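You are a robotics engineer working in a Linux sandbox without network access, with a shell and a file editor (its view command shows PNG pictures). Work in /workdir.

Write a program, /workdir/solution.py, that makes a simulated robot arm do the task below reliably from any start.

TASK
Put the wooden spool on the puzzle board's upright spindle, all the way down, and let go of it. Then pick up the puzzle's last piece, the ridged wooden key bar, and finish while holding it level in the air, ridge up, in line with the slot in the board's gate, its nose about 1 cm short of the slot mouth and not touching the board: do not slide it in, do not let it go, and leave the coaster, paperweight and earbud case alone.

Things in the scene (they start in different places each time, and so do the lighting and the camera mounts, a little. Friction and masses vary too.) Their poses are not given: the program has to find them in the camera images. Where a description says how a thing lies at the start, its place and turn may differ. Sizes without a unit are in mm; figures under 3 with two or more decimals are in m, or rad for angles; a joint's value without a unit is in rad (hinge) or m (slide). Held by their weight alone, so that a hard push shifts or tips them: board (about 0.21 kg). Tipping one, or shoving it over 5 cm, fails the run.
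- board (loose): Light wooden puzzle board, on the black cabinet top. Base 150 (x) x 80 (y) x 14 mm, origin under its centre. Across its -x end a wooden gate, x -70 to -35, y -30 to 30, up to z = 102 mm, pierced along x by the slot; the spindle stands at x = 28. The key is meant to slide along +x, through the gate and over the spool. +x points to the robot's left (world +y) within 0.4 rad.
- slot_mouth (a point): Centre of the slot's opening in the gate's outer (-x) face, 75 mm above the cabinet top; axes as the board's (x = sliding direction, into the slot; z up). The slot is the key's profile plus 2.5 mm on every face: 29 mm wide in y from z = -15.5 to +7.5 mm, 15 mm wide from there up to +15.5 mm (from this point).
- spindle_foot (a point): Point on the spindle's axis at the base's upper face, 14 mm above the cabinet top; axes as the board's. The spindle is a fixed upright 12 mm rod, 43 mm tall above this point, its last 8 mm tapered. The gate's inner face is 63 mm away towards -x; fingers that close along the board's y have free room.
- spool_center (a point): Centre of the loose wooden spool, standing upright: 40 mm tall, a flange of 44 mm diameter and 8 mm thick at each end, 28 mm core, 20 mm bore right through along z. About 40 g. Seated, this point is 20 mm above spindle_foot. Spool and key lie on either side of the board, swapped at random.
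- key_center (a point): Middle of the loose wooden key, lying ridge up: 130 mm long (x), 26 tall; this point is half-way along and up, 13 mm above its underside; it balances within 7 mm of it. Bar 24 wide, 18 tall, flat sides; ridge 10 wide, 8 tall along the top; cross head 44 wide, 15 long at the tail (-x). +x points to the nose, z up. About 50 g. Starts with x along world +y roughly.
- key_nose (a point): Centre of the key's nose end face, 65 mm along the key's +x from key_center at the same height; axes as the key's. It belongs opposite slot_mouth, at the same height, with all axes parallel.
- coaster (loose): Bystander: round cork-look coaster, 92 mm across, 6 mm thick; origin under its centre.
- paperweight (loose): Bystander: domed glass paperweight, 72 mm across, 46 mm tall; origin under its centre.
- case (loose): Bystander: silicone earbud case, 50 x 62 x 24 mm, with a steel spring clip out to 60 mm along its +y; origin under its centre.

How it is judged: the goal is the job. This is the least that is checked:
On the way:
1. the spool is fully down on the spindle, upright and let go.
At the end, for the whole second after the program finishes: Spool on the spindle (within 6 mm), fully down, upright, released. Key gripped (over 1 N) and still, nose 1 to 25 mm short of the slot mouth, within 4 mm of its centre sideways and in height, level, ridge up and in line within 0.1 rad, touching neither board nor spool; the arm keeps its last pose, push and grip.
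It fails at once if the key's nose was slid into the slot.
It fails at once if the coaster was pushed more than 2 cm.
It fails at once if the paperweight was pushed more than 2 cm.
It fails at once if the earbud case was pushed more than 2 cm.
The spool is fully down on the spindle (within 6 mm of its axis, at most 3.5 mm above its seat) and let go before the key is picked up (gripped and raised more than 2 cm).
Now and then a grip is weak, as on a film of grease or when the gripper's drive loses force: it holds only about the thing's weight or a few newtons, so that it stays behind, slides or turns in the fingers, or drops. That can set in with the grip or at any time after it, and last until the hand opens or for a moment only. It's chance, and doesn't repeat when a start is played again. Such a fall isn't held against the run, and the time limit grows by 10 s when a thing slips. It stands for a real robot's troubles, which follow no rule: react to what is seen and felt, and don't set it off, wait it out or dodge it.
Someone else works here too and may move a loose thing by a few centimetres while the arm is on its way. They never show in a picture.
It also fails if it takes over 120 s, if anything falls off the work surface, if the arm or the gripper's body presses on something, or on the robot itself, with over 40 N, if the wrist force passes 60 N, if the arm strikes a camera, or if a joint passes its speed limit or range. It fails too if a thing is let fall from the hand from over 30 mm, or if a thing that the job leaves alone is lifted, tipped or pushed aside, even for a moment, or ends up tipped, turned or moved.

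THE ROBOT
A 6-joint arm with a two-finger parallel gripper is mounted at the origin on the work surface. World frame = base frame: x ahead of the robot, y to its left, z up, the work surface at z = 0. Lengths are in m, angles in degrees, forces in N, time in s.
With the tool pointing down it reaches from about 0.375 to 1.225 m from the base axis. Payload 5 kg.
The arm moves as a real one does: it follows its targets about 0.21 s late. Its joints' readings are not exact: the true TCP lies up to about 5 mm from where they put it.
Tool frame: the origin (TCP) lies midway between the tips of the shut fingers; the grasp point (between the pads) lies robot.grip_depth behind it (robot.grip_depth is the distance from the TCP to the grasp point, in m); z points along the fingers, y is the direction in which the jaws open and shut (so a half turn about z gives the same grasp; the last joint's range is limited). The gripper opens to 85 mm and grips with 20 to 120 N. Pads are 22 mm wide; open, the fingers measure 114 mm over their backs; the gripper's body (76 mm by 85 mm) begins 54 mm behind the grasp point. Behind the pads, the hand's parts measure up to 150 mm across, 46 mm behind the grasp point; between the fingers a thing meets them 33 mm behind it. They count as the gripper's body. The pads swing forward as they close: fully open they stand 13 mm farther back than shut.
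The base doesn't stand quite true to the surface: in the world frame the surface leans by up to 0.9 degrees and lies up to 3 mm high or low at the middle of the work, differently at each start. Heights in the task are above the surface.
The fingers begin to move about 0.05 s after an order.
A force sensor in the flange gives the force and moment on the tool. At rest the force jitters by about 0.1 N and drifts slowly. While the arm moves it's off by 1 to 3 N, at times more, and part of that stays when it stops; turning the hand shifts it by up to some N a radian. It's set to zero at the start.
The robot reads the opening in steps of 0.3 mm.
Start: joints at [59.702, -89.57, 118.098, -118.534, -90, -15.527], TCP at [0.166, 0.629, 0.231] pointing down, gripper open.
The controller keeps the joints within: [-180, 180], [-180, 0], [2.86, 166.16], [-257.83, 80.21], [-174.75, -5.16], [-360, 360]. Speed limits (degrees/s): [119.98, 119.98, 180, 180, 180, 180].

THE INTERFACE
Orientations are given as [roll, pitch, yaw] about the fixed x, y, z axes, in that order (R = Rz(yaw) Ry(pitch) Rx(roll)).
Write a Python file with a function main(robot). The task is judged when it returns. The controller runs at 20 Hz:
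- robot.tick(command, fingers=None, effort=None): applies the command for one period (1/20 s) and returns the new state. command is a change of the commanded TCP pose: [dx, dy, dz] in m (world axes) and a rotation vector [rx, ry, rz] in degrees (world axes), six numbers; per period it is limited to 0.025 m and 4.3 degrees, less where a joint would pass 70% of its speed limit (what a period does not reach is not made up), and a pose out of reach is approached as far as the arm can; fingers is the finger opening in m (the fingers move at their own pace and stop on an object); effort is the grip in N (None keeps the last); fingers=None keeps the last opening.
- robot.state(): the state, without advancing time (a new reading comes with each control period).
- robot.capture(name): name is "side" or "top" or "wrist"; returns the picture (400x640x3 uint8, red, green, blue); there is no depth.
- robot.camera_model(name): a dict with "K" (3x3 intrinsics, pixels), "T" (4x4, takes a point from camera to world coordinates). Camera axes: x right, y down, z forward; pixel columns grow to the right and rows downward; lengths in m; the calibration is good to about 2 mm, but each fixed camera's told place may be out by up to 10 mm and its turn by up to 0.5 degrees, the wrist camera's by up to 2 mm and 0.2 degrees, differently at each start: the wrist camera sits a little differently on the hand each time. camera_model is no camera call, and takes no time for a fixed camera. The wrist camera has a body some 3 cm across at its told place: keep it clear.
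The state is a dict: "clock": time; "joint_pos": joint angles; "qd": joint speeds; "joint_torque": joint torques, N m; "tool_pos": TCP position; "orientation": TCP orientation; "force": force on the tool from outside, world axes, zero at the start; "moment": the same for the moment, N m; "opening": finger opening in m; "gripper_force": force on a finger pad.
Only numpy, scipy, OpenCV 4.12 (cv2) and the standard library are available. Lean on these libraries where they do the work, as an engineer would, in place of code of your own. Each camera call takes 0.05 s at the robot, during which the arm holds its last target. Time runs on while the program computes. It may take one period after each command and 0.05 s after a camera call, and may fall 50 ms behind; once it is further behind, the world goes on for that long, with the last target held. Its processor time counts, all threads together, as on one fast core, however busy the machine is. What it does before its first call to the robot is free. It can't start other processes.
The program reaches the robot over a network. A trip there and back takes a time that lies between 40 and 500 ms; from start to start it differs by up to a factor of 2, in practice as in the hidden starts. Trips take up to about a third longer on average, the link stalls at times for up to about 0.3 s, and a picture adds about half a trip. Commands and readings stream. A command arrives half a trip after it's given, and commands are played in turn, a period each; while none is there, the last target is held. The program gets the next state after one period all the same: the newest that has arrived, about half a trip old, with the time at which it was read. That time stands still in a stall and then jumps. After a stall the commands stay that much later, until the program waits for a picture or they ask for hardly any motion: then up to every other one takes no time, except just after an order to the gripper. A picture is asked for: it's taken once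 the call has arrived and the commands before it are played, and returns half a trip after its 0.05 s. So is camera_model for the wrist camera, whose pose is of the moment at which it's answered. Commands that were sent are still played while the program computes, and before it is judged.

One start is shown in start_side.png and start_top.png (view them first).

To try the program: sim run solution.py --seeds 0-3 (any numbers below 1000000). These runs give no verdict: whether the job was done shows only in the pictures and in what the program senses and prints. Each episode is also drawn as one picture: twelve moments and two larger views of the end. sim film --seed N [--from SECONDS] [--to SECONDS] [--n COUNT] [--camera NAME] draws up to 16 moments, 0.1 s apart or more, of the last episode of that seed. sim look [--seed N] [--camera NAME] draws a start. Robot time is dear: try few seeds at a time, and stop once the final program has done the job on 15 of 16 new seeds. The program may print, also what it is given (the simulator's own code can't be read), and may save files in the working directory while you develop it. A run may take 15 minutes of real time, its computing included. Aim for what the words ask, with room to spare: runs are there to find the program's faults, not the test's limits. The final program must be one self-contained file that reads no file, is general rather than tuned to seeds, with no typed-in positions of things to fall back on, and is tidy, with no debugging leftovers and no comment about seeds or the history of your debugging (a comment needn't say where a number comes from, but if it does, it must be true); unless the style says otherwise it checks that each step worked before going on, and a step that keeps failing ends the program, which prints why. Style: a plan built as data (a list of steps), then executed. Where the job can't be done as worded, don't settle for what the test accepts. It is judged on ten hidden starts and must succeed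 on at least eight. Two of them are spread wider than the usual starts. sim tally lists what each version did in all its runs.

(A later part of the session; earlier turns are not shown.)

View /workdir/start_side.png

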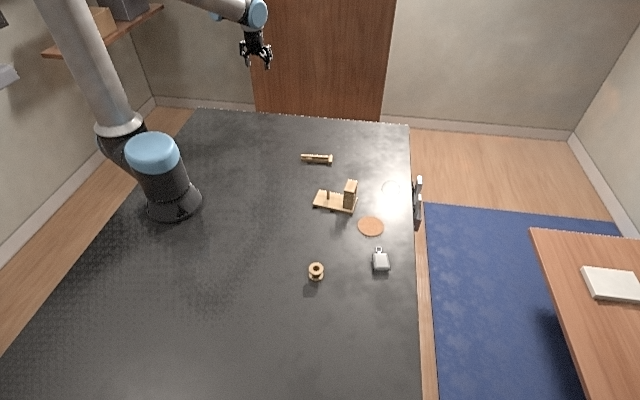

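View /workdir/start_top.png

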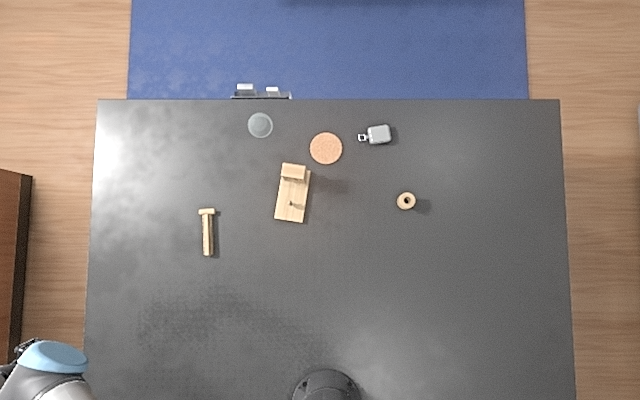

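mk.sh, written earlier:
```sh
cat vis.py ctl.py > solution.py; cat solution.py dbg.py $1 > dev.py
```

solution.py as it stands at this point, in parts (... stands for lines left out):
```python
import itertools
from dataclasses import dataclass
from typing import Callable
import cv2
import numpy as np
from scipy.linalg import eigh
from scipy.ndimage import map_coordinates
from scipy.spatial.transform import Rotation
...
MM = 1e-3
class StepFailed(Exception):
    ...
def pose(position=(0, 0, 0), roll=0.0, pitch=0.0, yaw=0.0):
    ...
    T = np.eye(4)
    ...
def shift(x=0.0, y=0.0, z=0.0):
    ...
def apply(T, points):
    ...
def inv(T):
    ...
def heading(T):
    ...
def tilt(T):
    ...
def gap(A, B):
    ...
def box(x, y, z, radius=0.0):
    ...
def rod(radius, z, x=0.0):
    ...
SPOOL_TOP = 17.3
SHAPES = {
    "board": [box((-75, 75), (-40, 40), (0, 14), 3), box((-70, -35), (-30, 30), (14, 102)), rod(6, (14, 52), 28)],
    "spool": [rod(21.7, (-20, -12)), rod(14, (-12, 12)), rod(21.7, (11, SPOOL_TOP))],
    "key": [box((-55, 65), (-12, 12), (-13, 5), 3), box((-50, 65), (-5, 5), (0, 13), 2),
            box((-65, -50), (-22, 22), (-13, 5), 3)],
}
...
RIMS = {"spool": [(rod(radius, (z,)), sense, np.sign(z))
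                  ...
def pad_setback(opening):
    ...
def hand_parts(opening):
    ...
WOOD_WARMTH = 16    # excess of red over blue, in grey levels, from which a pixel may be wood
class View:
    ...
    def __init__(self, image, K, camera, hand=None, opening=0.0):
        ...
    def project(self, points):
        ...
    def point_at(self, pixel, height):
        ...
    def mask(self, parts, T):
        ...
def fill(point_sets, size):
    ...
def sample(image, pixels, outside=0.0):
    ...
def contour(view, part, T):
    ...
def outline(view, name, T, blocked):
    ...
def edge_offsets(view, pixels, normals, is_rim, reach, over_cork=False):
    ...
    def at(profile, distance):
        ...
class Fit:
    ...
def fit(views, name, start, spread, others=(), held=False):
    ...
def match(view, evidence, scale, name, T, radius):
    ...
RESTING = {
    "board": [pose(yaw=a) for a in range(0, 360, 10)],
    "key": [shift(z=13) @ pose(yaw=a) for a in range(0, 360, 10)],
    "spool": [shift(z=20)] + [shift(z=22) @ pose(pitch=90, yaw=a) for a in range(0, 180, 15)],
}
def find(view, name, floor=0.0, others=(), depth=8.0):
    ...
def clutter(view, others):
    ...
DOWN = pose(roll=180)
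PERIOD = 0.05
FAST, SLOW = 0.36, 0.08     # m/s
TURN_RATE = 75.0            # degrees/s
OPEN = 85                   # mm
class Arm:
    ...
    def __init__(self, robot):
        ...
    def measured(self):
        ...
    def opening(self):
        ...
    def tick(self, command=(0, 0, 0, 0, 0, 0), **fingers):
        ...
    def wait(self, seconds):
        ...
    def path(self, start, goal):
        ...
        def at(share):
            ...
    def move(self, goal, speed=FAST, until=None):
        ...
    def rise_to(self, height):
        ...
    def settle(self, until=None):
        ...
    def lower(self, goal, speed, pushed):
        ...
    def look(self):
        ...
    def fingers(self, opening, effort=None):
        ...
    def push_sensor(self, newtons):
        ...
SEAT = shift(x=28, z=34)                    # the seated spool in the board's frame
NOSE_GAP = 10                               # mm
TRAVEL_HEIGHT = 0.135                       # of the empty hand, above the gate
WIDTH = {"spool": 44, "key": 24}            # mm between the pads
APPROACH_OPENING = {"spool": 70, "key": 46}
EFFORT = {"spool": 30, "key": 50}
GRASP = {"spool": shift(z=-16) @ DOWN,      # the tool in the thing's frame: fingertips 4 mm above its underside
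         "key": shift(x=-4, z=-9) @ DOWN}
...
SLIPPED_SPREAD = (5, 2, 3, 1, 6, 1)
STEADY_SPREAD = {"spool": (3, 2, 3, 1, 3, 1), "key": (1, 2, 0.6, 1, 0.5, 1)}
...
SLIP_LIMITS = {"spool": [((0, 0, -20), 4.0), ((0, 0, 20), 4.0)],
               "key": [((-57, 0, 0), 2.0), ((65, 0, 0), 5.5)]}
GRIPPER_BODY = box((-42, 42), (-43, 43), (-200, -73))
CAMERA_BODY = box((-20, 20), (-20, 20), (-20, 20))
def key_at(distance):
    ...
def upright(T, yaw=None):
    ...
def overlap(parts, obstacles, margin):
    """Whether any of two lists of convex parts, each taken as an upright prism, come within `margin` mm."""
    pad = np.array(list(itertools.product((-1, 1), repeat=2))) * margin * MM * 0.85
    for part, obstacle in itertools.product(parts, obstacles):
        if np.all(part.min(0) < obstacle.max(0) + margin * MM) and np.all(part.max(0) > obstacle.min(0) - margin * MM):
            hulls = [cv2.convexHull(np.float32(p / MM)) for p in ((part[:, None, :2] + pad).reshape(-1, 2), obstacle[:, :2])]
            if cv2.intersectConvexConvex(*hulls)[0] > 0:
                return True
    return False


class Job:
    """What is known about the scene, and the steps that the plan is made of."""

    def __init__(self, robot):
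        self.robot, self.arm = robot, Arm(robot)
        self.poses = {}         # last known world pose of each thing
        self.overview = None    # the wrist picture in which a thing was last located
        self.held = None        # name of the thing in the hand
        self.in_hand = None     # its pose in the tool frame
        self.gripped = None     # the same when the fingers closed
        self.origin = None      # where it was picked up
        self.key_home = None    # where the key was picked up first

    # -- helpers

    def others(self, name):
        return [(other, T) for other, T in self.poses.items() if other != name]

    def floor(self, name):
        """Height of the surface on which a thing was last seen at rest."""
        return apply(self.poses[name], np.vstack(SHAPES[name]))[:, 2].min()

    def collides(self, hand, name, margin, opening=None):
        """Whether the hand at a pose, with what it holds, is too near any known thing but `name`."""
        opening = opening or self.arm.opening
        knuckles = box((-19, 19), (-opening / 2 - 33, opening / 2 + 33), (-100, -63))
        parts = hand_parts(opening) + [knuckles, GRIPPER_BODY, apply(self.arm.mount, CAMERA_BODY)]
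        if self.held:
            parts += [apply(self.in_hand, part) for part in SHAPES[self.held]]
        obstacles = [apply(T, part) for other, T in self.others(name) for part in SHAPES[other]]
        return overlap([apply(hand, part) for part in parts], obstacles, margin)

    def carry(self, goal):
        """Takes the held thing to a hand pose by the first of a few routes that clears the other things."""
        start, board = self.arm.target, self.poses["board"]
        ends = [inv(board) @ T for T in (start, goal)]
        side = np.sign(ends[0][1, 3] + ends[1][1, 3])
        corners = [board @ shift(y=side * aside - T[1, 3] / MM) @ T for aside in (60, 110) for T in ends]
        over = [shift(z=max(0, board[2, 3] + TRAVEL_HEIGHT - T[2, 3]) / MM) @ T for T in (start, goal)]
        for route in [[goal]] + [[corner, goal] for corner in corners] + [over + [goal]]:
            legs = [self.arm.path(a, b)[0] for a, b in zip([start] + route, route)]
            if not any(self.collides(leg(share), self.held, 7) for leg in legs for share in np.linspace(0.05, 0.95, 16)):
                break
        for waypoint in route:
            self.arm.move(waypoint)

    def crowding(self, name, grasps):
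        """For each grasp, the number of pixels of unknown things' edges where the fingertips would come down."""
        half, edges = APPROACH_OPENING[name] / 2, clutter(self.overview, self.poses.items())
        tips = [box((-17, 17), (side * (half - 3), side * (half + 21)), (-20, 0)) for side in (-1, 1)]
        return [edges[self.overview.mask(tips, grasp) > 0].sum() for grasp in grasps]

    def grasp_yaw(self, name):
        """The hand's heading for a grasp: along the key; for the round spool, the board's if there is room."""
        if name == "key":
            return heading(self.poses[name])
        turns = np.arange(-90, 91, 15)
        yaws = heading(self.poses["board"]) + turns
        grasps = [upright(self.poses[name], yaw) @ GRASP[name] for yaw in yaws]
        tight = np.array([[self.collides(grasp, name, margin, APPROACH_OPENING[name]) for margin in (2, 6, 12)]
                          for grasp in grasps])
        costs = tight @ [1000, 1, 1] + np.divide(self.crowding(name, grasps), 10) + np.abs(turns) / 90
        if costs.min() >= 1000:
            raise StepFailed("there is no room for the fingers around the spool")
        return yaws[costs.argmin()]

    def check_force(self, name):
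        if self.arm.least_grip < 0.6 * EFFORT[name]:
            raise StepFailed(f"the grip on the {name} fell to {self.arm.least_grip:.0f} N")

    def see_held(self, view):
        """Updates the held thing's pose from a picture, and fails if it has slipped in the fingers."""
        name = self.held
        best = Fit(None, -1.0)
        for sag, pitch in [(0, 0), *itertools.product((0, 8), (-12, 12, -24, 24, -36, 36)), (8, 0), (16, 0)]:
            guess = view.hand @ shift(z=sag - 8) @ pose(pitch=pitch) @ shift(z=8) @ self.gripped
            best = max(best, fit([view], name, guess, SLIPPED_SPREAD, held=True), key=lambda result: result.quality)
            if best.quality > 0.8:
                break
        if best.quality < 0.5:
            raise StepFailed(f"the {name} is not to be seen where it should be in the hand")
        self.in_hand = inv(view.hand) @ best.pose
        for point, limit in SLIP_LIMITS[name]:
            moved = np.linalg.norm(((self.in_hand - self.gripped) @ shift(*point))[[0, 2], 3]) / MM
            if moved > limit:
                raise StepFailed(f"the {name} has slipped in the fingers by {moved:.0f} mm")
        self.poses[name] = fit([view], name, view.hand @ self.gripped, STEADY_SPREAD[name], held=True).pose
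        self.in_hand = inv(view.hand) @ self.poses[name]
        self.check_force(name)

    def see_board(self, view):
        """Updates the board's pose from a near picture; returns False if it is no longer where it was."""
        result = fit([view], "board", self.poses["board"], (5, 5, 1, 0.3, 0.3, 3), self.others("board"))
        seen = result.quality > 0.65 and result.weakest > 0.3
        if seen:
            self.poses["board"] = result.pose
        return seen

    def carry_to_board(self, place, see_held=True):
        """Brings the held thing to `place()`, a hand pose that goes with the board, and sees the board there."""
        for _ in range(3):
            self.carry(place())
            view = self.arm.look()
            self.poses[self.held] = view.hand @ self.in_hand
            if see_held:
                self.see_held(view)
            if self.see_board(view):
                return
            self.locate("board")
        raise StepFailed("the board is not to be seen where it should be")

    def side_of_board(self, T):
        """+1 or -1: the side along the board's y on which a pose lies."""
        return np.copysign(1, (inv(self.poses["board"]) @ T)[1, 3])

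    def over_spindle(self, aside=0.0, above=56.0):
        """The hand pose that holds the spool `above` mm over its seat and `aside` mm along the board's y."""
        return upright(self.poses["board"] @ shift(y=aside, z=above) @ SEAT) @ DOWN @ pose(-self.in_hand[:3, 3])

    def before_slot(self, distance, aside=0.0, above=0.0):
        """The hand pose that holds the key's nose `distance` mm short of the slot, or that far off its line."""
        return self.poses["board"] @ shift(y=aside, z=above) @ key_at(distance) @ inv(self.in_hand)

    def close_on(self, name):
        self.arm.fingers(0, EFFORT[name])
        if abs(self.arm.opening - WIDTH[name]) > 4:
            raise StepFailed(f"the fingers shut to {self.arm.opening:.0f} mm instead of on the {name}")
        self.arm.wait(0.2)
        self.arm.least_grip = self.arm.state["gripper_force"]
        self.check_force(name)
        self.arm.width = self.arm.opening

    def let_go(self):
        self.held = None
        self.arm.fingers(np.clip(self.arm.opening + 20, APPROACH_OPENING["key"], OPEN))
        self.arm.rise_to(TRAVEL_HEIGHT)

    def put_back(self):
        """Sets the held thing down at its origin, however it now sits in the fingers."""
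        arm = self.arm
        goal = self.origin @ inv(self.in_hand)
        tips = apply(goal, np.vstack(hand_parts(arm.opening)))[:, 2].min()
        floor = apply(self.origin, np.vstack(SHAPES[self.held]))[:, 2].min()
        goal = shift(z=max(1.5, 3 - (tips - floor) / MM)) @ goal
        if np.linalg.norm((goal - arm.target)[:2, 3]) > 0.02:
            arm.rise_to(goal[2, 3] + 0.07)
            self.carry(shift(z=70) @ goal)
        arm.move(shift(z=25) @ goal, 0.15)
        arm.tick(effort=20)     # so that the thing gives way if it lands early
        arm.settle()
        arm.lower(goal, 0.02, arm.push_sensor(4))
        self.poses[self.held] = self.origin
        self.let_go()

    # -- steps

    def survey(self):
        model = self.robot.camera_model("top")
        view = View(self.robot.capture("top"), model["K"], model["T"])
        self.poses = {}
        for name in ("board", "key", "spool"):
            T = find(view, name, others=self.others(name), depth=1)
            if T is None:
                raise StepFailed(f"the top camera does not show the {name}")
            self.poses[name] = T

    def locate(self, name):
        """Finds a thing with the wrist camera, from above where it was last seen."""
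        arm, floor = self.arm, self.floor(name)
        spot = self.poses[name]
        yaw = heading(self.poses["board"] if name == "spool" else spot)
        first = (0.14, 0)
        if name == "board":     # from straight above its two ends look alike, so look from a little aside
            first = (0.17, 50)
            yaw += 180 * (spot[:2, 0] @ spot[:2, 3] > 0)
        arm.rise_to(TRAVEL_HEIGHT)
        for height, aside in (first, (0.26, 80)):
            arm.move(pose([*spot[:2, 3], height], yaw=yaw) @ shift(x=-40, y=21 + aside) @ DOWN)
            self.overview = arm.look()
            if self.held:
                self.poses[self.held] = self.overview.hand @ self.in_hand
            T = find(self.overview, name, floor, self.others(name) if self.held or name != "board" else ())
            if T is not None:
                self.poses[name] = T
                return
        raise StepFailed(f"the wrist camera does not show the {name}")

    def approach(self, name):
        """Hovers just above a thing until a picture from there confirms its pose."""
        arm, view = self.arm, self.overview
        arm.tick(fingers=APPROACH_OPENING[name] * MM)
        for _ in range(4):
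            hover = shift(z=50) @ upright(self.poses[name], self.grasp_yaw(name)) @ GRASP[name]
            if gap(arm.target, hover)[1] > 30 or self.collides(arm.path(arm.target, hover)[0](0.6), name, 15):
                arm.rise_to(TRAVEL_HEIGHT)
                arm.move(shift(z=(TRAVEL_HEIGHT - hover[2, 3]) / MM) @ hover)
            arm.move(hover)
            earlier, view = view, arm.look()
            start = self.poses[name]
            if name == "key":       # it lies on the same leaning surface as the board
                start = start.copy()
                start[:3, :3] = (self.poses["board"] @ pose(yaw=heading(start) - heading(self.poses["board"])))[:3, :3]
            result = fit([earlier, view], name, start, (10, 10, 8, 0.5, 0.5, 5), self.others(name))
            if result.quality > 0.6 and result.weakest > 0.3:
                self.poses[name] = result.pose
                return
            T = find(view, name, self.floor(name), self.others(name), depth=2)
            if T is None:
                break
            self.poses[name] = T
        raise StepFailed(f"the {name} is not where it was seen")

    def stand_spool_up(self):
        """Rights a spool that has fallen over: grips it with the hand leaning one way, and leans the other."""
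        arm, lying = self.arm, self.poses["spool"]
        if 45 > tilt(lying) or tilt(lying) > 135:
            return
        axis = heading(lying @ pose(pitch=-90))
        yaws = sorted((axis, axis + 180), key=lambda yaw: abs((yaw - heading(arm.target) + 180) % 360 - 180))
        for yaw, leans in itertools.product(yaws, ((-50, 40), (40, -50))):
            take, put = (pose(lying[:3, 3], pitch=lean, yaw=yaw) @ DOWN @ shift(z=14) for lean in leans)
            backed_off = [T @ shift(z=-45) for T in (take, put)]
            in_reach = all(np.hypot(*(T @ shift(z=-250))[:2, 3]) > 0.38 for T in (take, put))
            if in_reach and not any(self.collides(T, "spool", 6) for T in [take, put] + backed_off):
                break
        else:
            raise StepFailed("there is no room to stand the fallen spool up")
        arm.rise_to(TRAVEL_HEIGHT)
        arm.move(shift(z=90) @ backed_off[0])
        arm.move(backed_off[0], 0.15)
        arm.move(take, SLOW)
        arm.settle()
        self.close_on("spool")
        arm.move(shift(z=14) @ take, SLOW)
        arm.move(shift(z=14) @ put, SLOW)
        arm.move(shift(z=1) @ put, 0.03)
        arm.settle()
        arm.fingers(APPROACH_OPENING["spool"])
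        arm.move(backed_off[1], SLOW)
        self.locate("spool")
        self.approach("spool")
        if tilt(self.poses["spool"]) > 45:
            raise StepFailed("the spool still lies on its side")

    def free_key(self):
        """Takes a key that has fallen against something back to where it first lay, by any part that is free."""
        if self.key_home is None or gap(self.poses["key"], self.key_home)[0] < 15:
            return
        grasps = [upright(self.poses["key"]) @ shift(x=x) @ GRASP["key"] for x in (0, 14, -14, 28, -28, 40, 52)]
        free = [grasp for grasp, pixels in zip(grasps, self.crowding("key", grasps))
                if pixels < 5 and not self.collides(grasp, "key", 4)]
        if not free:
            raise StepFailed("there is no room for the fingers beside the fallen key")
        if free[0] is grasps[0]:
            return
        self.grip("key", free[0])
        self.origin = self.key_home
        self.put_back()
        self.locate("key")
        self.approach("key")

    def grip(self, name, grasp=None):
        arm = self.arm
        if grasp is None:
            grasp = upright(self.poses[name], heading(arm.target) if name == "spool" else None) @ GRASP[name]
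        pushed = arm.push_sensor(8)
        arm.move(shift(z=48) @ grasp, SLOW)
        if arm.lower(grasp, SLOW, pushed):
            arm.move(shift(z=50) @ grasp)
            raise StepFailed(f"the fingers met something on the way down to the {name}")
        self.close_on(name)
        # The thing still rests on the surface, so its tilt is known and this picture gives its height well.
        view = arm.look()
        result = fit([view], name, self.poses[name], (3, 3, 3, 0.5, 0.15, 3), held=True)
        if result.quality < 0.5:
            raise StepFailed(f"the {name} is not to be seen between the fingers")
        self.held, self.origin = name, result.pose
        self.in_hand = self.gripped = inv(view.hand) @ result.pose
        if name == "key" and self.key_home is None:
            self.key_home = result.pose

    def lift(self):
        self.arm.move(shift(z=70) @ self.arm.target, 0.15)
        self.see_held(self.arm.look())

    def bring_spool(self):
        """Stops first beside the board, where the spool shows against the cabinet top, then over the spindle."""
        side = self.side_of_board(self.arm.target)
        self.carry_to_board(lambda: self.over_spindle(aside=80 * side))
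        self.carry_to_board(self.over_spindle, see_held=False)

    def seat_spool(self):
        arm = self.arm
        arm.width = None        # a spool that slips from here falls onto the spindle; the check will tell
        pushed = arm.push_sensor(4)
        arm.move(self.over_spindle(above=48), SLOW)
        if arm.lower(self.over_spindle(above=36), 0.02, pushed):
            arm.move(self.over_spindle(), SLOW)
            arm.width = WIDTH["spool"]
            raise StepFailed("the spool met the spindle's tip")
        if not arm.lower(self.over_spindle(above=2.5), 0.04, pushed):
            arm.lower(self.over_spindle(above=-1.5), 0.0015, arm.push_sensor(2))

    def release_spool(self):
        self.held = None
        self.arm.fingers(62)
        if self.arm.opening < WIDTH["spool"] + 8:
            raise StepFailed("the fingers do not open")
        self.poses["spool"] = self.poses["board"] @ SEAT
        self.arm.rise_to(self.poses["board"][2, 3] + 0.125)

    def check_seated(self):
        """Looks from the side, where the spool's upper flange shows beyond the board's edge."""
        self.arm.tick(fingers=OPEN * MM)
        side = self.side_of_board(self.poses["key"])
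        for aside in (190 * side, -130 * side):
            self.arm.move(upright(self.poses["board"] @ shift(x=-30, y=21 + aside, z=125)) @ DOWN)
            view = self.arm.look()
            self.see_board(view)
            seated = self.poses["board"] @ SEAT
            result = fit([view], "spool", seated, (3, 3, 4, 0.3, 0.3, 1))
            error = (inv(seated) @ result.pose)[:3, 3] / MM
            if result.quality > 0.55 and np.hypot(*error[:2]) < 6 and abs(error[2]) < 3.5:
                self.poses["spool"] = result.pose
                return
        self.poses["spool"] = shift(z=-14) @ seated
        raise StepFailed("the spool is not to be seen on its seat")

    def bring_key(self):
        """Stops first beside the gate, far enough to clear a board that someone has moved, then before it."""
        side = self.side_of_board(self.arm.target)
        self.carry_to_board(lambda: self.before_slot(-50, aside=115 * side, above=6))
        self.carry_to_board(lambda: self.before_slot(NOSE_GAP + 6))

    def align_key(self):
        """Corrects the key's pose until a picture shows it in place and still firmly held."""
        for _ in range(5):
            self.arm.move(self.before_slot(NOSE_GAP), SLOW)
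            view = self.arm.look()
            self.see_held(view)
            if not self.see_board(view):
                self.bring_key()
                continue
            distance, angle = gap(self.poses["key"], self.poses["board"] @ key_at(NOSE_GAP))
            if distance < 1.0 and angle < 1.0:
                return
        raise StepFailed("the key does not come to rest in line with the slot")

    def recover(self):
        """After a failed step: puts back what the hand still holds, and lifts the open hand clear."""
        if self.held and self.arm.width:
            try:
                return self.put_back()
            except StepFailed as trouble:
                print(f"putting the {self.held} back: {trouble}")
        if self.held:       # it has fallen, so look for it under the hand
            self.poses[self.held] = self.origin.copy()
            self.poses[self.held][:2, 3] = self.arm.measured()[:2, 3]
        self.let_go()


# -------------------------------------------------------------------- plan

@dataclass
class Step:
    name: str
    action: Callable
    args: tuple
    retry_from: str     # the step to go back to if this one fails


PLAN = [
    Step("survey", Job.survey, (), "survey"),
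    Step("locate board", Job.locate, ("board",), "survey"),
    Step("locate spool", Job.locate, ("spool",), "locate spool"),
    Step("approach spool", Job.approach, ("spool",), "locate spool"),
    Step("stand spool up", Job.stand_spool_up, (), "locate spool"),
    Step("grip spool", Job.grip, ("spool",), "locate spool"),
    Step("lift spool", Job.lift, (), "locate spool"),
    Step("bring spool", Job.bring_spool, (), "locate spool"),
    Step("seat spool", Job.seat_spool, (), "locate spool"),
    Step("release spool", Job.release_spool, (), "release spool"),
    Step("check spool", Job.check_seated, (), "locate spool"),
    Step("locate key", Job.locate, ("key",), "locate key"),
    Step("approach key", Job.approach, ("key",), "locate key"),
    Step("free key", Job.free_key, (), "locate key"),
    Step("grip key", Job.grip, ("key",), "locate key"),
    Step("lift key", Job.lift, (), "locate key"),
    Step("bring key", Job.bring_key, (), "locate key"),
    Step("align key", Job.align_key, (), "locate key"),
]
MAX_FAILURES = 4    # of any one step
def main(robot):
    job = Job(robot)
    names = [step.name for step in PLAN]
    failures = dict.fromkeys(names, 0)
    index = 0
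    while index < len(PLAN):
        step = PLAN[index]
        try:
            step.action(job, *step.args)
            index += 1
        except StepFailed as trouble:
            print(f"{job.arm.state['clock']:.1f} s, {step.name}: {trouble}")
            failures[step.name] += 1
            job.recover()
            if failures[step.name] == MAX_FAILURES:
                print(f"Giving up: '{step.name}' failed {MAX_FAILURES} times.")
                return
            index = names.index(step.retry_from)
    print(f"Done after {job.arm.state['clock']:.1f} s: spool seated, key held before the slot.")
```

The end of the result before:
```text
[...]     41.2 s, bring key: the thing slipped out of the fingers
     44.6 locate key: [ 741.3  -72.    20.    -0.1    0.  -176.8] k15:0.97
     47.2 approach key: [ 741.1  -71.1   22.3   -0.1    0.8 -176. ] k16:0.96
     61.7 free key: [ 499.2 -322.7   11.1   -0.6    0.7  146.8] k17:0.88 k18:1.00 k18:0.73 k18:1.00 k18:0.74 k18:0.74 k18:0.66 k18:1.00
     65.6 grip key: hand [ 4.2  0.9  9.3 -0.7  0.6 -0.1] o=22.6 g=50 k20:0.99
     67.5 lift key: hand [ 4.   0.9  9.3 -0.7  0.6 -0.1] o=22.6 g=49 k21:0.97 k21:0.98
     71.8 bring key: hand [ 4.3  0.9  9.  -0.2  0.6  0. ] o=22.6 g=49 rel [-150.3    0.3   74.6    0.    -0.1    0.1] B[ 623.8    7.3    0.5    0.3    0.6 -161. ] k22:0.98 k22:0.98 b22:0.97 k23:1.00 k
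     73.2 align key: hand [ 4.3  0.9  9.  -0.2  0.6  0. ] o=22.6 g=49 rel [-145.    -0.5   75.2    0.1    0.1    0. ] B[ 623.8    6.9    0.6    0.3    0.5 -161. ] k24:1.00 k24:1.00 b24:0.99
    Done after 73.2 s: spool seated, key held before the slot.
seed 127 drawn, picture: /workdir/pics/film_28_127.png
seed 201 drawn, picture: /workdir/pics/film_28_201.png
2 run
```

```bash
cd /workdir; python3 - <<'E'
s=open('ctl.py').read()
def rep(a,b):
    global s
    assert a in s,a
    s=s.replace(a,b)
rep("arm, floor = self.arm, self.floor(name)","arm, floor = self.arm, self.floor(\"board\")")
rep("""        self.poses["spool"] = shift(z=-14) @ seated
""","")
rep("""Step("locate spool", Job.locate, ("spool",), "locate spool"),""","""Step("locate spool", Job.locate, ("spool",), "check spool"),    # it may have fallen onto the spindle""")
rep("# the step to go back to if this one fails","# the step to go on from if this one fails")
rep("""    print(f"Done after {job.arm.state['clock']:.1f} s: spool seated, key held before the slot.")""",
"""    print(f"Done after {job.arm.state['clock']:.1f} s: {job.summary()}")""")
rep("    def recover(self):",'''    def summary(self):
        board = self.poses["board"]
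        spool = (inv(board @ SEAT) @ self.poses["spool"])[:3, 3] / MM
        key = inv(board @ key_at(0)) @ self.poses["key"]
        nose = (shift(x=-65) @ key @ shift(x=65))[:3, 3] / MM
        return (f"as seen, the spool is {np.hypot(*spool[:2]):.1f} mm off the spindle's axis and {spool[2]:+.1f} mm "
                f"from its seat; the key's nose is {-nose[0]:.1f} mm short of the slot, {nose[1]:+.1f} mm aside, "
                f"{nose[2]:+.1f} mm up, {gap(key, np.eye(4))[1]:.1f} degrees out of line, "
                f"gripped with {self.arm.state['gripper_force']:.0f} N.")

    def recover(self):''')
open('ctl.py','w').write(s)
s=open('vis.py').read()
s='''"""Seats the spool on the puzzle board's spindle, then holds the key in line before the gate's slot.

The top camera finds the three wooden things roughly. The wrist camera then fits their outlines closely,
on the cabinet top and in the hand. PLAN, at the end, lists the steps and where to resume when one fails.
"""
'''+s
open('vis.py','w').write(s)
E
cat > mv.py <<'E'
def _corrupt(step,d):
    act=step.action
    def f(job,*a):
        job.poses['board']=job.poses['board']@d; return act(job,*a)
    step.action=f
for _s in PLAN:
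    if _s.name=='bring spool': _corrupt(_s,shift(x=28,y=10)@pose(yaw=8))
    if _s.name=='bring key': _corrupt(_s,shift(x=25,y=-22)@pose(yaw=-8))
E
sh mk.sh mv.py; sim run dev.py --seeds 132 | cut -c1-260; cat solution.py; awk 'length>120{print FILENAME": "FNR}' solution.py
```

```text
seed 132: ran (70.13 s, 1.27 s of it while the program computed)
  peaks (forces smoothed over 0.04 s; joint_speed as a share of its limit): {'wrist_N': 14.19, 'joint_speed': 0.57}
  printed:
    DIR runs/434
      0.0 survey:  b1:1.00
      4.7 locate board: [ 531.2  137.7    4.8    0.5    0.2 -162.3] b2:0.99
      7.1 locate spool: [532.9 299.9  23.8  -0.   -0.1  -0.8] s3:0.99
      8.9 approach spool: [532.8 299.7  25.1  -0.1  -0.2  -0.2] s4:0.95
      8.9 stand spool up:  
     12.9 grip spool: hand [  0.2  -0.4  16.6  -0.1  -0.1 162. ] o=42.3 g=34 s5:0.94
     14.8 lift spool: hand [  0.3  -0.4  16.2   0.    0.1 161.9] o=42.6 g=14 s6:0.93 s6:0.93
    14.8 s, lift spool: the grip on the spool fell to 14 N
     21.5 locate spool: [533.2 299.7  24.8   0.   -0.1  -1. ] s7:0.97
     23.5 approach spool: [533.2 300.   24.8   0.   -0.2  -0.9] s8:0.95
     23.5 stand spool up:  
     27.6 grip spool: hand [  0.6  -0.4  17.    0.   -0.1 161.2] o=42.3 g=30 s9:0.91
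     29.6 lift spool: hand [  0.6  -0.4  17.    0.    0.1 161.2] o=42.3 g=30 s10:0.90 s10:0.90
     38.2 bring spool: hand [  0.6  -0.5  17.    0.1  -0.  161.3] o=42.3 g=30 rel [ 27.7  -1.2  89.9   0.5   0.3 161.4] B[ 533.2  138.5    6.1    0.5    0.2 -162.7] s11:0.96 s11:0.96 b11:0.17 b12:1.00 b12:1.00 b12:1.00 b12:0.75 b12:0.31
     44.2 seat spool: hand [  0.6  -0.5  17.    0.1  -0.  161.3] o=42.3 g=31 rel [ 27.8   0.1  34.2   0.5   0.3 161.3] B[ 533.2  138.5    6.1    0.5    0.2 -162.7] F[-2.2 -0.1  6.5] 
     45.8 release spool: [ 506.2  130.5   40.     0.5    0.2 -162.7] 
     47.9 check spool: [ 505.8  129.9   38.7    0.5    0.5 -162.4] rel [25.5 -1.2 33.9  0.1 -0.   0. ] B[ 530.7  136.3    5.1    0.4    0.5 -162.4] b15:0.99 s15:0.93
     50.2 locate key: [ 559.2 -267.2   20.8    0.    -0.1 -152.1] k16:1.00
     52.3 approach key: [ 559.1 -266.9   19.5    0.3    0.6 -152.2] k17:0.97
     52.3 free key: [ 559.1 -266.9   19.5    0.3    0.6 -152.2] 
     56.2 grip key: hand [ 3.8 -0.4  8.8  0.1  0.5 -0. ] o=22.6 g=50 k18:0.98
     58.2 lift key: hand [ 3.7 -0.6  8.8  0.1  0.5  0.1] o=22.6 g=49 k19:1.00 k19:1.00
     67.0 bring key: hand [ 3.9 -0.5  8.8  0.1  0.5  0.1] o=22.6 g=49 rel [-150.1    1.9   74.9   -0.2   -0.1    0.1] B[ 531.3  139.     5.1    0.5    0.5 -162.2] k20:0.98 k20:0.98 b20:0.01 b21:1.00 b21:0.78 b21:1.00 b21:1.00 b21:0.30
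     68.4 align key: hand [ 3.9 -0.5  8.9  0.1  0.5  0.1] o=22.6 g=49 rel [-145.    -0.7   75.1    0.     0.1    0.1] B[ 531.3  138.5    5.1    0.5    0.4 -162.3] k24:1.00 k24:1.00 b24:0.99
    Done after 68.4 s: as seen, the spool is 1.5 mm off the spindle's axis and -0.2 mm from its seat; the key's nose is 10.0 mm short of the slot, -0.6 mm aside, +0.0 mm up, 0.1 degrees out of line, gripped with 49 N.
seed 132 drawn, picture: /workdir/pics/film_29_132.png
1 run
"""Seats the spool on the puzzle board's spindle, then holds the key in line before the gate's slot.

The top camera finds the three wooden things roughly. The wrist camera then fits their outlines closely,
on the cabinet top and in the hand. PLAN, at the end, lists the steps and where to resume when one fails.
"""
import itertools
from dataclasses import dataclass
from typing import Callable

import cv2
import numpy as np
from scipy.linalg import eigh
from scipy.ndimage import map_coordinates
from scipy.spatial.transform import Rotation

cv2.setNumThreads(1)
MM = 1e-3


class StepFailed(Exception):
    """A step's check did not pass; the message says why."""


# ---------------------------------------------------------------- geometry

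def pose(position=(0, 0, 0), roll=0.0, pitch=0.0, yaw=0.0):
    """4x4 transform from a position in m and fixed-axis angles in degrees."""
    T = np.eye(4)
    T[:3, :3] = Rotation.from_euler("xyz", [roll, pitch, yaw], degrees=True).as_matrix()
    T[:3, 3] = position
    return T


def shift(x=0.0, y=0.0, z=0.0):
    """Translation given in mm."""
    return pose(np.array([x, y, z]) * MM)


def apply(T, points):
    return points @ T[:3, :3].T + T[:3, 3]


def inv(T):
    return np.linalg.inv(T)


def heading(T):
    return np.degrees(np.arctan2(T[1, 0], T[0, 0]))


def tilt(T):
    """Angle in degrees between a frame's z axis and its parent's."""
    return np.degrees(np.arccos(np.clip(T[2, 2], -1, 1)))


def gap(A, B):
    """Distance in mm and angle in degrees between two poses."""
    turn = Rotation.from_matrix(A[:3, :3].T @ B[:3, :3])
    return np.linalg.norm(A[:3, 3] - B[:3, 3]) / MM, np.degrees(turn.magnitude())


def box(x, y, z, radius=0.0):
    """Hull points of a box with rounded edges, from its extents in mm."""
    extents = np.sort(np.array([x, y, z], float))
    fan = np.array(list(itertools.product((0, 1), repeat=3))[1:], float)
    fan = fan / np.linalg.norm(fan, axis=1, keepdims=True) if radius else fan[:1]
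    signs = np.array(list(itertools.product((-1, 1), repeat=3)))
    corners = extents.mean(1) + signs * (np.ptp(extents, axis=1) / 2 - radius)
    return (corners[:, None] + radius * signs[:, None] * fan).reshape(-1, 3) * MM


def rod(radius, z, x=0.0):
    """Hull points of an upright cylinder, from its sizes in mm."""
    angles = np.linspace(0, 2 * np.pi, 32, endpoint=False)
    return np.array([[x + radius * np.cos(a), radius * np.sin(a), h] for a in angles for h in z]) * MM


# Each thing is a union of convex parts, in the frame the task gives it.
# Edge radii and the spool's flange, bore and top are the sizes that fit the pictures.
SPOOL_TOP = 17.3
SHAPES = {
    "board": [box((-75, 75), (-40, 40), (0, 14), 3), box((-70, -35), (-30, 30), (14, 102)), rod(6, (14, 52), 28)],
    "spool": [rod(21.7, (-20, -12)), rod(14, (-12, 12)), rod(21.7, (11, SPOOL_TOP))],
    "key": [box((-55, 65), (-12, 12), (-13, 5), 3), box((-50, 65), (-5, 5), (0, 13), 2),
            box((-65, -50), (-22, 22), (-13, 5), 3)],
}
# Circles on the spool's end faces that show against other wood: points, +1 for a rim or -1 for the bore, end.
RIMS = {"spool": [(rod(radius, (z,)), sense, np.sign(z))
                  for radius, sense in ((21.7, 1), (10.3, -1)) for z in (SPOOL_TOP, -20)]}


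def pad_setback(opening):
    """How far behind the TCP the fingertips stand, in mm, at an opening in mm."""
    return 13 * (opening / 85) ** 3


def hand_parts(opening):
    """Convex parts around the hand in the tool frame, for an opening in mm; first, the pad far from the camera."""
    half, tip = opening / 2, -pad_setback(opening)
    parts = []
    for side in (-1, 1):
        parts.append(box((-11, 11), (side * half, side * (half + 12)), (tip - 46, tip)))
        knuckle = box((-19, 19), (side * half, side * (half + 26)), (tip - 58, tip - 50))
        root = box((-19, 19), (side * (7 + 0.25 * half), side * (50 + 0.6 * half)), (-95, -85))
        parts.append(np.vstack([knuckle, root]))
    return parts + [box((-22, 22), (-43, 43), (-110, -86))]


# ------------------------------------------------------------------ vision

WOOD_WARMTH = 16    # excess of red over blue, in grey levels, from which a pixel may be wood


class View:
    """One picture with its camera pose, its wood pixels and the pixels that the hand hides."""

    def __init__(self, image, K, camera, hand=None, opening=0.0):
        self.K, self.camera, self.to_camera, self.hand = K, camera, inv(camera), hand
        rgb = image.astype(np.float32)
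        self.grey = cv2.cvtColor(rgb, cv2.COLOR_RGB2GRAY)
        # Wood is redder than the neutral cabinet top, whose own tint is that of the lamps.
        redness = (rgb[::4, ::4, 0] + 1) / (rgb[::4, ::4, 2] + 1)
        neutral = (np.abs(redness - 1.05) < 0.2) & (self.grey[::4, ::4] > 45)
        tint = np.median(redness[neutral]) if neutral.any() else 1.0
        self.warmth = rgb[..., 0] - np.minimum(tint * rgb[..., 2], rgb[..., 2] + 12)
        # Colour bleeds past edges, so the limit follows the warmest pixel nearby; highlights on wood are white.
        warm = self.warmth > np.maximum(WOOD_WARMTH + 4, 0.55 * cv2.dilate(self.warmth, np.ones((7, 7))))
        highlight = (self.grey > 215) & (cv2.morphologyEx(self.grey, cv2.MORPH_TOPHAT, np.ones((31, 31))) > 70)
        self.wood = warm | (highlight & (cv2.dilate(warm.astype(np.uint8), np.ones((15, 15))) > 0))
        parts = hand_parts(opening) if hand is not None else []
        self.hidden, self.hidden_in_hand = self.mask(parts, hand), self.mask(parts[1:], hand)

    def project(self, points):
        rays = apply(self.to_camera, points)
        return (rays[:, :2] / np.maximum(rays[:, 2:], 0.01)) * self.K[[0, 1], [0, 1]] + self.K[:2, 2]

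    def point_at(self, pixel, height):
        """The world point at a given height that shows at a pixel."""
        ray = self.camera[:3, :3] @ np.linalg.solve(self.K, [*pixel, 1.0])
        return self.camera[:3, 3] + ray * (height - self.camera[2, 3]) / min(ray[2], -1e-3)

    def mask(self, parts, T):
        return fill([self.project(apply(T, part)) for part in parts], self.grey.shape)


def fill(point_sets, size):
    """Mask of the union of the convex hulls of some sets of pixels."""
    mask = np.zeros(size, np.uint8)
    for pixels in point_sets:
        cv2.fillConvexPoly(mask, cv2.convexHull(np.round(pixels * 8).astype(np.int32)), 1, shift=3)
    return mask


def sample(image, pixels, outside=0.0):
    return map_coordinates(image, [pixels[..., 1], pixels[..., 0]], order=1, cval=outside, output=np.float32)


def contour(view, part, T):
    """Points along a convex part's outline, in its own frame, and their outward normals in the picture."""
    pixels = view.project(apply(T, part))
    ring = cv2.convexHull(pixels.astype(np.float32), returnPoints=False).ravel()
    ring = np.append(ring, ring[0])
    sides = np.diff(pixels[ring], axis=0)
    lengths = np.linalg.norm(sides, axis=1) + 1e-9
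    ends = np.cumsum(lengths)
    along = np.arange(1.0, ends[-1], 3.0)
    i = np.searchsorted(ends, along)
    share = ((ends[i] - along) / lengths[i])[:, None]
    return part[ring[i]] * share + part[ring[i + 1]] * (1 - share), sides[i][:, ::-1] * [1, -1] / lengths[i, None]


def outline(view, name, T, blocked):
    """A thing's visible edges: points in its frame, their pixels, their normals, and which of them are rims."""
    silhouette = view.mask(SHAPES[name], T)
    eye = apply(inv(T), view.camera[:3, 3])
    curves = [(part, 1, False) for part in SHAPES[name]]
    if np.linalg.norm(eye) < 0.5:
        curves += [(rim, sense, True) for rim, sense, end in RIMS.get(name, ()) if end * eye[2] > 0.5 * np.linalg.norm(eye)]
    edges = []
    for part, sense, is_rim in curves:
        points, normals = contour(view, part, T)
        pixels, normals = view.project(apply(T, points)), sense * normals
        keep = (sample(silhouette, pixels + 2.5 * normals, 1) > 0.3) == is_rim
        for offset in (-3, 0, 4):
            keep &= sample(blocked, pixels + offset * normals, 1) < 0.3
        edges.append((points[keep], pixels[keep], normals[keep], np.full(keep.sum(), is_rim)))
    return [np.concatenate(column) for column in zip(*edges)]


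def edge_offsets(view, pixels, normals, is_rim, reach, over_cork=False):
    """Distance along each normal to the edge where the wood ends (NaN if none), and whether wood lies beyond."""
    steps = np.arange(-reach - 6, reach + 6.1, 0.5)
    lines = pixels[:, None] + steps[:, None] * normals[:, None]
    grey, warmth = sample(view.grey, lines), sample(view.warmth, lines)

    def at(profile, distance):
        """The profile's values `distance` pixels beyond each candidate edge."""
        first = int(12 + 2 * distance)
        return profile[..., first:first + len(steps) - 24]

    inner, outer, far = np.maximum(at(warmth, -3.5), at(warmth, -1.5)), at(warmth, 2.5), at(warmth, 5.5)
    darkening = at(grey, -1.5) - at(grey, 1.5)
    is_edge = (inner > far + 10) & (outer - far < 0.4 * (inner - far)) & (far < 2 * WOOD_WARMTH)
    is_edge |= (at(grey, -1.5) > 215) & (darkening > 50) & (outer < 1.75 * WOOD_WARMTH)
    is_edge |= is_rim[:, None] & (darkening > 25)
    wood_beyond = warmth[:, len(steps) // 2 + 8] > 2 * WOOD_WARMTH
    if over_cork and reach <= 3:
        is_edge |= wood_beyond[:, None] & (np.abs(darkening) > 20)
    # Shaded wood can be as bright as the cabinet top, so the loss of colour counts as well.
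    slope = np.hypot(at(grey, 0.5) - at(grey, -0.5), 1.5 * np.maximum(at(warmth, -1) - at(warmth, 1), 0))
    peak = (slope >= np.roll(slope, 1, 1)) & (slope >= np.roll(slope, -1, 1))
    strength = slope * is_edge * peak / (1 + (at(steps, 0) / reach) ** 2)
    best = 1 + strength[:, 1:-1].argmax(1)
    rows = np.arange(len(best))
    before, top, after = (slope[rows, best + k] for k in (-1, 0, 1))
    offsets = at(steps, 0)[best] + 0.25 * (after - before) / np.maximum(2 * top - before - after, 1e-3)
    offsets[strength[rows, best] < 4] = np.nan
    return offsets, np.isnan(offsets) & wood_beyond


@dataclass
class Fit:
    pose: np.ndarray
    quality: float      # share of the outline that lies on an edge, in the worst view
    weakest: float = 0  # the same share in the direction where it is least, in the last view


def fit(views, name, start, spread, others=(), held=False):
    """Pulls a thing's outline onto the edges in the views.

    `spread` is how far the true pose may be from `start` in mm along and degrees about the axes of the world,
    or of the tool if the thing is `held`; `others` are the (name, pose) of things that may hide it.
    """
    T, axes = start.copy(), views[0].hand[:3, :3] if held else np.eye(3)
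    stiffness = np.diag(1 / (np.array(spread) * np.repeat([MM, np.pi / 180], 3))) @ np.kron(np.eye(2), axes.T)
    blocked = [(view.hidden_in_hand if held else view.hidden).copy() for view in views]
    for (view, mask), (other, where) in itertools.product(zip(views, blocked), others):
        mask |= view.mask(SHAPES[other], where)
    for reach in (10, 6, 4, 3, 2, 2):
        rows, errors, shares = [], [], []
        for view, mask in zip(views, blocked):
            points, pixels, normals, is_rim = outline(view, name, T, mask)
            if len(points) < 15:
                return Fit(T, 0.0)
            offsets, on_wood = edge_offsets(view, pixels, normals, is_rim, reach, over_cork=held)
            on_edge = np.abs(offsets) < 1.3
            shares.append(on_edge.sum() / max(np.sum(~on_wood), 0.6 * len(offsets)))
            found = ~np.isnan(offsets)
            world = apply(T, points[found])
            # Change of the pixel along its normal per metre that the point moves.
            pull = np.stack([((view.project(world + 1e-5 * axis) - pixels[found]) * normals[found]).sum(1) / 1e-5
                             for axis in np.eye(3)], 1)
            rows.append(np.hstack([pull, np.cross(world - T[:3, 3], pull)]))
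            errors.append(offsets[found])
        J, errors = np.vstack(rows), np.concatenate(errors)
        drift = np.r_[T[:3, 3] - start[:3, 3], Rotation.from_matrix(T[:3, :3] @ start[:3, :3].T).as_rotvec()]
        step = np.zeros(6)
        for _ in range(4):
< truncated lines 290-634 >
... not to be seen where it should be")

    def side_of_board(self, T):
        """+1 or -1: the side along the board's y on which a pose lies."""
        return np.copysign(1, (inv(self.poses["board"]) @ T)[1, 3])

    def over_spindle(self, aside=0.0, above=56.0):
        """The hand pose that holds the spool `above` mm over its seat and `aside` mm along the board's y."""
        return upright(self.poses["board"] @ shift(y=aside, z=above) @ SEAT) @ DOWN @ pose(-self.in_hand[:3, 3])

    def before_slot(self, distance, aside=0.0, above=0.0):
        """The hand pose that holds the key's nose `distance` mm short of the slot, or that far off its line."""
        return self.poses["board"] @ shift(y=aside, z=above) @ key_at(distance) @ inv(self.in_hand)

    def close_on(self, name):
        self.arm.fingers(0, EFFORT[name])
        if abs(self.arm.opening - WIDTH[name]) > 4:
            raise StepFailed(f"the fingers shut to {self.arm.opening:.0f} mm instead of on the {name}")
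        self.arm.wait(0.2)
        self.arm.least_grip = self.arm.state["gripper_force"]
        self.check_force(name)
        self.arm.width = self.arm.opening

    def let_go(self):
        self.held = None
        self.arm.fingers(np.clip(self.arm.opening + 20, APPROACH_OPENING["key"], OPEN))
        self.arm.rise_to(TRAVEL_HEIGHT)

    def put_back(self):
        """Sets the held thing down at its origin, however it now sits in the fingers."""
        arm = self.arm
        goal = self.origin @ inv(self.in_hand)
        tips = apply(goal, np.vstack(hand_parts(arm.opening)))[:, 2].min()
        floor = apply(self.origin, np.vstack(SHAPES[self.held]))[:, 2].min()
        goal = shift(z=max(1.5, 3 - (tips - floor) / MM)) @ goal
        if np.linalg.norm((goal - arm.target)[:2, 3]) > 0.02:
            arm.rise_to(goal[2, 3] + 0.07)
            self.carry(shift(z=70) @ goal)
        arm.move(shift(z=25) @ goal, 0.15)
        arm.tick(effort=20)     # so that the thing gives way if it lands early
        arm.settle()
        arm.lower(goal, 0.02, arm.push_sensor(4))
        self.poses[self.held] = self.origin
        self.let_go()

    # -- steps

    def survey(self):
        model = self.robot.camera_model("top")
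        view = View(self.robot.capture("top"), model["K"], model["T"])
        self.poses = {}
        for name in ("board", "key", "spool"):
            T = find(view, name, others=self.others(name), depth=1)
            if T is None:
                raise StepFailed(f"the top camera does not show the {name}")
            self.poses[name] = T

    def locate(self, name):
        """Finds a thing with the wrist camera, from above where it was last seen."""
        arm, floor = self.arm, self.floor("board")
        spot = self.poses[name]
        yaw = heading(self.poses["board"] if name == "spool" else spot)
        first = (0.14, 0)
        if name == "board":     # from straight above its two ends look alike, so look from a little aside
            first = (0.17, 50)
            yaw += 180 * (spot[:2, 0] @ spot[:2, 3] > 0)
        arm.rise_to(TRAVEL_HEIGHT)
        for height, aside in (first, (0.26, 80)):
            arm.move(pose([*spot[:2, 3], height], yaw=yaw) @ shift(x=-40, y=21 + aside) @ DOWN)
            self.overview = arm.look()
            if self.held:
                self.poses[self.held] = self.overview.hand @ self.in_hand
            T = find(self.overview, name, floor, self.others(name) if self.held or name != "board" else ())
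            if T is not None:
                self.poses[name] = T
                return
        raise StepFailed(f"the wrist camera does not show the {name}")

    def approach(self, name):
        """Hovers just above a thing until a picture from there confirms its pose."""
        arm, view = self.arm, self.overview
        arm.tick(fingers=APPROACH_OPENING[name] * MM)
        for _ in range(4):
            hover = shift(z=50) @ upright(self.poses[name], self.grasp_yaw(name)) @ GRASP[name]
            if gap(arm.target, hover)[1] > 30 or self.collides(arm.path(arm.target, hover)[0](0.6), name, 15):
                arm.rise_to(TRAVEL_HEIGHT)
                arm.move(shift(z=(TRAVEL_HEIGHT - hover[2, 3]) / MM) @ hover)
            arm.move(hover)
            earlier, view = view, arm.look()
            start = self.poses[name]
            if name == "key":       # it lies on the same leaning surface as the board
                start = start.copy()
                start[:3, :3] = (self.poses["board"] @ pose(yaw=heading(start) - heading(self.poses["board"])))[:3, :3]
            result = fit([earlier, view], name, start, (10, 10, 8, 0.5, 0.5, 5), self.others(name))
            if result.quality > 0.6 and result.weakest > 0.3:
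                self.poses[name] = result.pose
                return
            T = find(view, name, self.floor(name), self.others(name), depth=2)
            if T is None:
                break
            self.poses[name] = T
        raise StepFailed(f"the {name} is not where it was seen")

    def stand_spool_up(self):
        """Rights a spool that has fallen over: grips it with the hand leaning one way, and leans the other."""
        arm, lying = self.arm, self.poses["spool"]
        if 45 > tilt(lying) or tilt(lying) > 135:
            return
        axis = heading(lying @ pose(pitch=-90))
        yaws = sorted((axis, axis + 180), key=lambda yaw: abs((yaw - heading(arm.target) + 180) % 360 - 180))
        for yaw, leans in itertools.product(yaws, ((-50, 40), (40, -50))):
            take, put = (pose(lying[:3, 3], pitch=lean, yaw=yaw) @ DOWN @ shift(z=14) for lean in leans)
            backed_off = [T @ shift(z=-45) for T in (take, put)]
            in_reach = all(np.hypot(*(T @ shift(z=-250))[:2, 3]) > 0.38 for T in (take, put))
            if in_reach and not any(self.collides(T, "spool", 6) for T in [take, put] + backed_off):
                break
        else:
            raise StepFailed("there is no room to stand the fallen spool up")
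        arm.rise_to(TRAVEL_HEIGHT)
        arm.move(shift(z=90) @ backed_off[0])
        arm.move(backed_off[0], 0.15)
        arm.move(take, SLOW)
        arm.settle()
        self.close_on("spool")
        arm.move(shift(z=14) @ take, SLOW)
        arm.move(shift(z=14) @ put, SLOW)
        arm.move(shift(z=1) @ put, 0.03)
        arm.settle()
        arm.fingers(APPROACH_OPENING["spool"])
        arm.move(backed_off[1], SLOW)
        self.locate("spool")
        self.approach("spool")
        if tilt(self.poses["spool"]) > 45:
            raise StepFailed("the spool still lies on its side")

    def free_key(self):
        """Takes a key that has fallen against something back to where it first lay, by any part that is free."""
        if self.key_home is None or gap(self.poses["key"], self.key_home)[0] < 15:
            return
        grasps = [upright(self.poses["key"]) @ shift(x=x) @ GRASP["key"] for x in (0, 14, -14, 28, -28, 40, 52)]
        free = [grasp for grasp, pixels in zip(grasps, self.crowding("key", grasps))
                if pixels < 5 and not self.collides(grasp, "key", 4)]
        if not free:
            raise StepFailed("there is no room for the fingers beside the fallen key")
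        if free[0] is grasps[0]:
            return
        self.grip("key", free[0])
        self.origin = self.key_home
        self.put_back()
        self.locate("key")
        self.approach("key")

    def grip(self, name, grasp=None):
        arm = self.arm
        if grasp is None:
            grasp = upright(self.poses[name], heading(arm.target) if name == "spool" else None) @ GRASP[name]
        pushed = arm.push_sensor(8)
        arm.move(shift(z=48) @ grasp, SLOW)
        if arm.lower(grasp, SLOW, pushed):
            arm.move(shift(z=50) @ grasp)
            raise StepFailed(f"the fingers met something on the way down to the {name}")
        self.close_on(name)
        # The thing still rests on the surface, so its tilt is known and this picture gives its height well.
        view = arm.look()
        result = fit([view], name, self.poses[name], (3, 3, 3, 0.5, 0.15, 3), held=True)
        if result.quality < 0.5:
            raise StepFailed(f"the {name} is not to be seen between the fingers")
        self.held, self.origin = name, result.pose
        self.in_hand = self.gripped = inv(view.hand) @ result.pose
        if name == "key" and self.key_home is None:
            self.key_home = result.pose

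    def lift(self):
        self.arm.move(shift(z=70) @ self.arm.target, 0.15)
        self.see_held(self.arm.look())

    def bring_spool(self):
        """Stops first beside the board, where the spool shows against the cabinet top, then over the spindle."""
        side = self.side_of_board(self.arm.target)
        self.carry_to_board(lambda: self.over_spindle(aside=80 * side))
        self.carry_to_board(self.over_spindle, see_held=False)

    def seat_spool(self):
        arm = self.arm
        arm.width = None        # a spool that slips from here falls onto the spindle; the check will tell
        pushed = arm.push_sensor(4)
        arm.move(self.over_spindle(above=48), SLOW)
        if arm.lower(self.over_spindle(above=36), 0.02, pushed):
            arm.move(self.over_spindle(), SLOW)
            arm.width = WIDTH["spool"]
            raise StepFailed("the spool met the spindle's tip")
        if not arm.lower(self.over_spindle(above=2.5), 0.04, pushed):
            arm.lower(self.over_spindle(above=-1.5), 0.0015, arm.push_sensor(2))

    def release_spool(self):
        self.held = None
        self.arm.fingers(62)
        if self.arm.opening < WIDTH["spool"] + 8:
            raise StepFailed("the fingers do not open")
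        self.poses["spool"] = self.poses["board"] @ SEAT
        self.arm.rise_to(self.poses["board"][2, 3] + 0.125)

    def check_seated(self):
        """Looks from the side, where the spool's upper flange shows beyond the board's edge."""
        self.arm.tick(fingers=OPEN * MM)
        side = self.side_of_board(self.poses["key"])
        for aside in (190 * side, -130 * side):
            self.arm.move(upright(self.poses["board"] @ shift(x=-30, y=21 + aside, z=125)) @ DOWN)
            view = self.arm.look()
            self.see_board(view)
            seated = self.poses["board"] @ SEAT
            result = fit([view], "spool", seated, (3, 3, 4, 0.3, 0.3, 1))
            error = (inv(seated) @ result.pose)[:3, 3] / MM
            if result.quality > 0.55 and np.hypot(*error[:2]) < 6 and abs(error[2]) < 3.5:
                self.poses["spool"] = result.pose
                return
        raise StepFailed("the spool is not to be seen on its seat")

    def bring_key(self):
        """Stops first beside the gate, far enough to clear a board that someone has moved, then before it."""
        side = self.side_of_board(self.arm.target)
        self.carry_to_board(lambda: self.before_slot(-50, aside=115 * side, above=6))
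        self.carry_to_board(lambda: self.before_slot(NOSE_GAP + 6))

    def align_key(self):
        """Corrects the key's pose until a picture shows it in place and still firmly held."""
        for _ in range(5):
            self.arm.move(self.before_slot(NOSE_GAP), SLOW)
            view = self.arm.look()
            self.see_held(view)
            if not self.see_board(view):
                self.bring_key()
                continue
            distance, angle = gap(self.poses["key"], self.poses["board"] @ key_at(NOSE_GAP))
            if distance < 1.0 and angle < 1.0:
                return
        raise StepFailed("the key does not come to rest in line with the slot")

    def summary(self):
        board = self.poses["board"]
        spool = (inv(board @ SEAT) @ self.poses["spool"])[:3, 3] / MM
        key = inv(board @ key_at(0)) @ self.poses["key"]
        nose = (shift(x=-65) @ key @ shift(x=65))[:3, 3] / MM
        return (f"as seen, the spool is {np.hypot(*spool[:2]):.1f} mm off the spindle's axis and {spool[2]:+.1f} mm "
                f"from its seat; the key's nose is {-nose[0]:.1f} mm short of the slot, {nose[1]:+.1f} mm aside, "
                f"{nose[2]:+.1f} mm up, {gap(key, np.eye(4))[1]:.1f} degrees out of line, "
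                f"gripped with {self.arm.state['gripper_force']:.0f} N.")

    def recover(self):
        """After a failed step: puts back what the hand still holds, and lifts the open hand clear."""
        if self.held and self.arm.width:
            try:
                return self.put_back()
            except StepFailed as trouble:
                print(f"putting the {self.held} back: {trouble}")
        if self.held:       # it has fallen, so look for it under the hand
            self.poses[self.held] = self.origin.copy()
            self.poses[self.held][:2, 3] = self.arm.measured()[:2, 3]
        self.let_go()


# -------------------------------------------------------------------- plan

@dataclass
class Step:
    name: str
    action: Callable
    args: tuple
    retry_from: str     # the step to go on from if this one fails


PLAN = [
    Step("survey", Job.survey, (), "survey"),
    Step("locate board", Job.locate, ("board",), "survey"),
    Step("locate spool", Job.locate, ("spool",), "check spool"),    # it may have fallen onto the spindle
    Step("approach spool", Job.approach, ("spool",), "locate spool"),
    Step("stand spool up", Job.stand_spool_up, (), "locate spool"),
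    Step("grip spool", Job.grip, ("spool",), "locate spool"),
    Step("lift spool", Job.lift, (), "locate spool"),
    Step("bring spool", Job.bring_spool, (), "locate spool"),
    Step("seat spool", Job.seat_spool, (), "locate spool"),
    Step("release spool", Job.release_spool, (), "release spool"),
    Step("check spool", Job.check_seated, (), "locate spool"),
    Step("locate key", Job.locate, ("key",), "locate key"),
    Step("approach key", Job.approach, ("key",), "locate key"),
    Step("free key", Job.free_key, (), "locate key"),
    Step("grip key", Job.grip, ("key",), "locate key"),
    Step("lift key", Job.lift, (), "locate key"),
    Step("bring key", Job.bring_key, (), "locate key"),
    Step("align key", Job.align_key, (), "locate key"),
]
MAX_FAILURES = 4    # of any one step


def main(robot):
    job = Job(robot)
    names = [step.name for step in PLAN]
    failures = dict.fromkeys(names, 0)
    index = 0
    while index < len(PLAN):
        step = PLAN[index]
        try:
            step.action(job, *step.args)
            index += 1
        except StepFailed as trouble:
            print(f"{job.arm.state['clock']:.1f} s, {step.name}: {trouble}")
            failures[step.name] += 1
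            job.recover()
            if failures[step.name] == MAX_FAILURES:
                print(f"Giving up: '{step.name}' failed {MAX_FAILURES} times.")
                return
            index = names.index(step.retry_from)
    print(f"Done after {job.arm.state['clock']:.1f} s: {job.summary()}")
solution.py: 178
solution.py: 488
solution.py: 535
```

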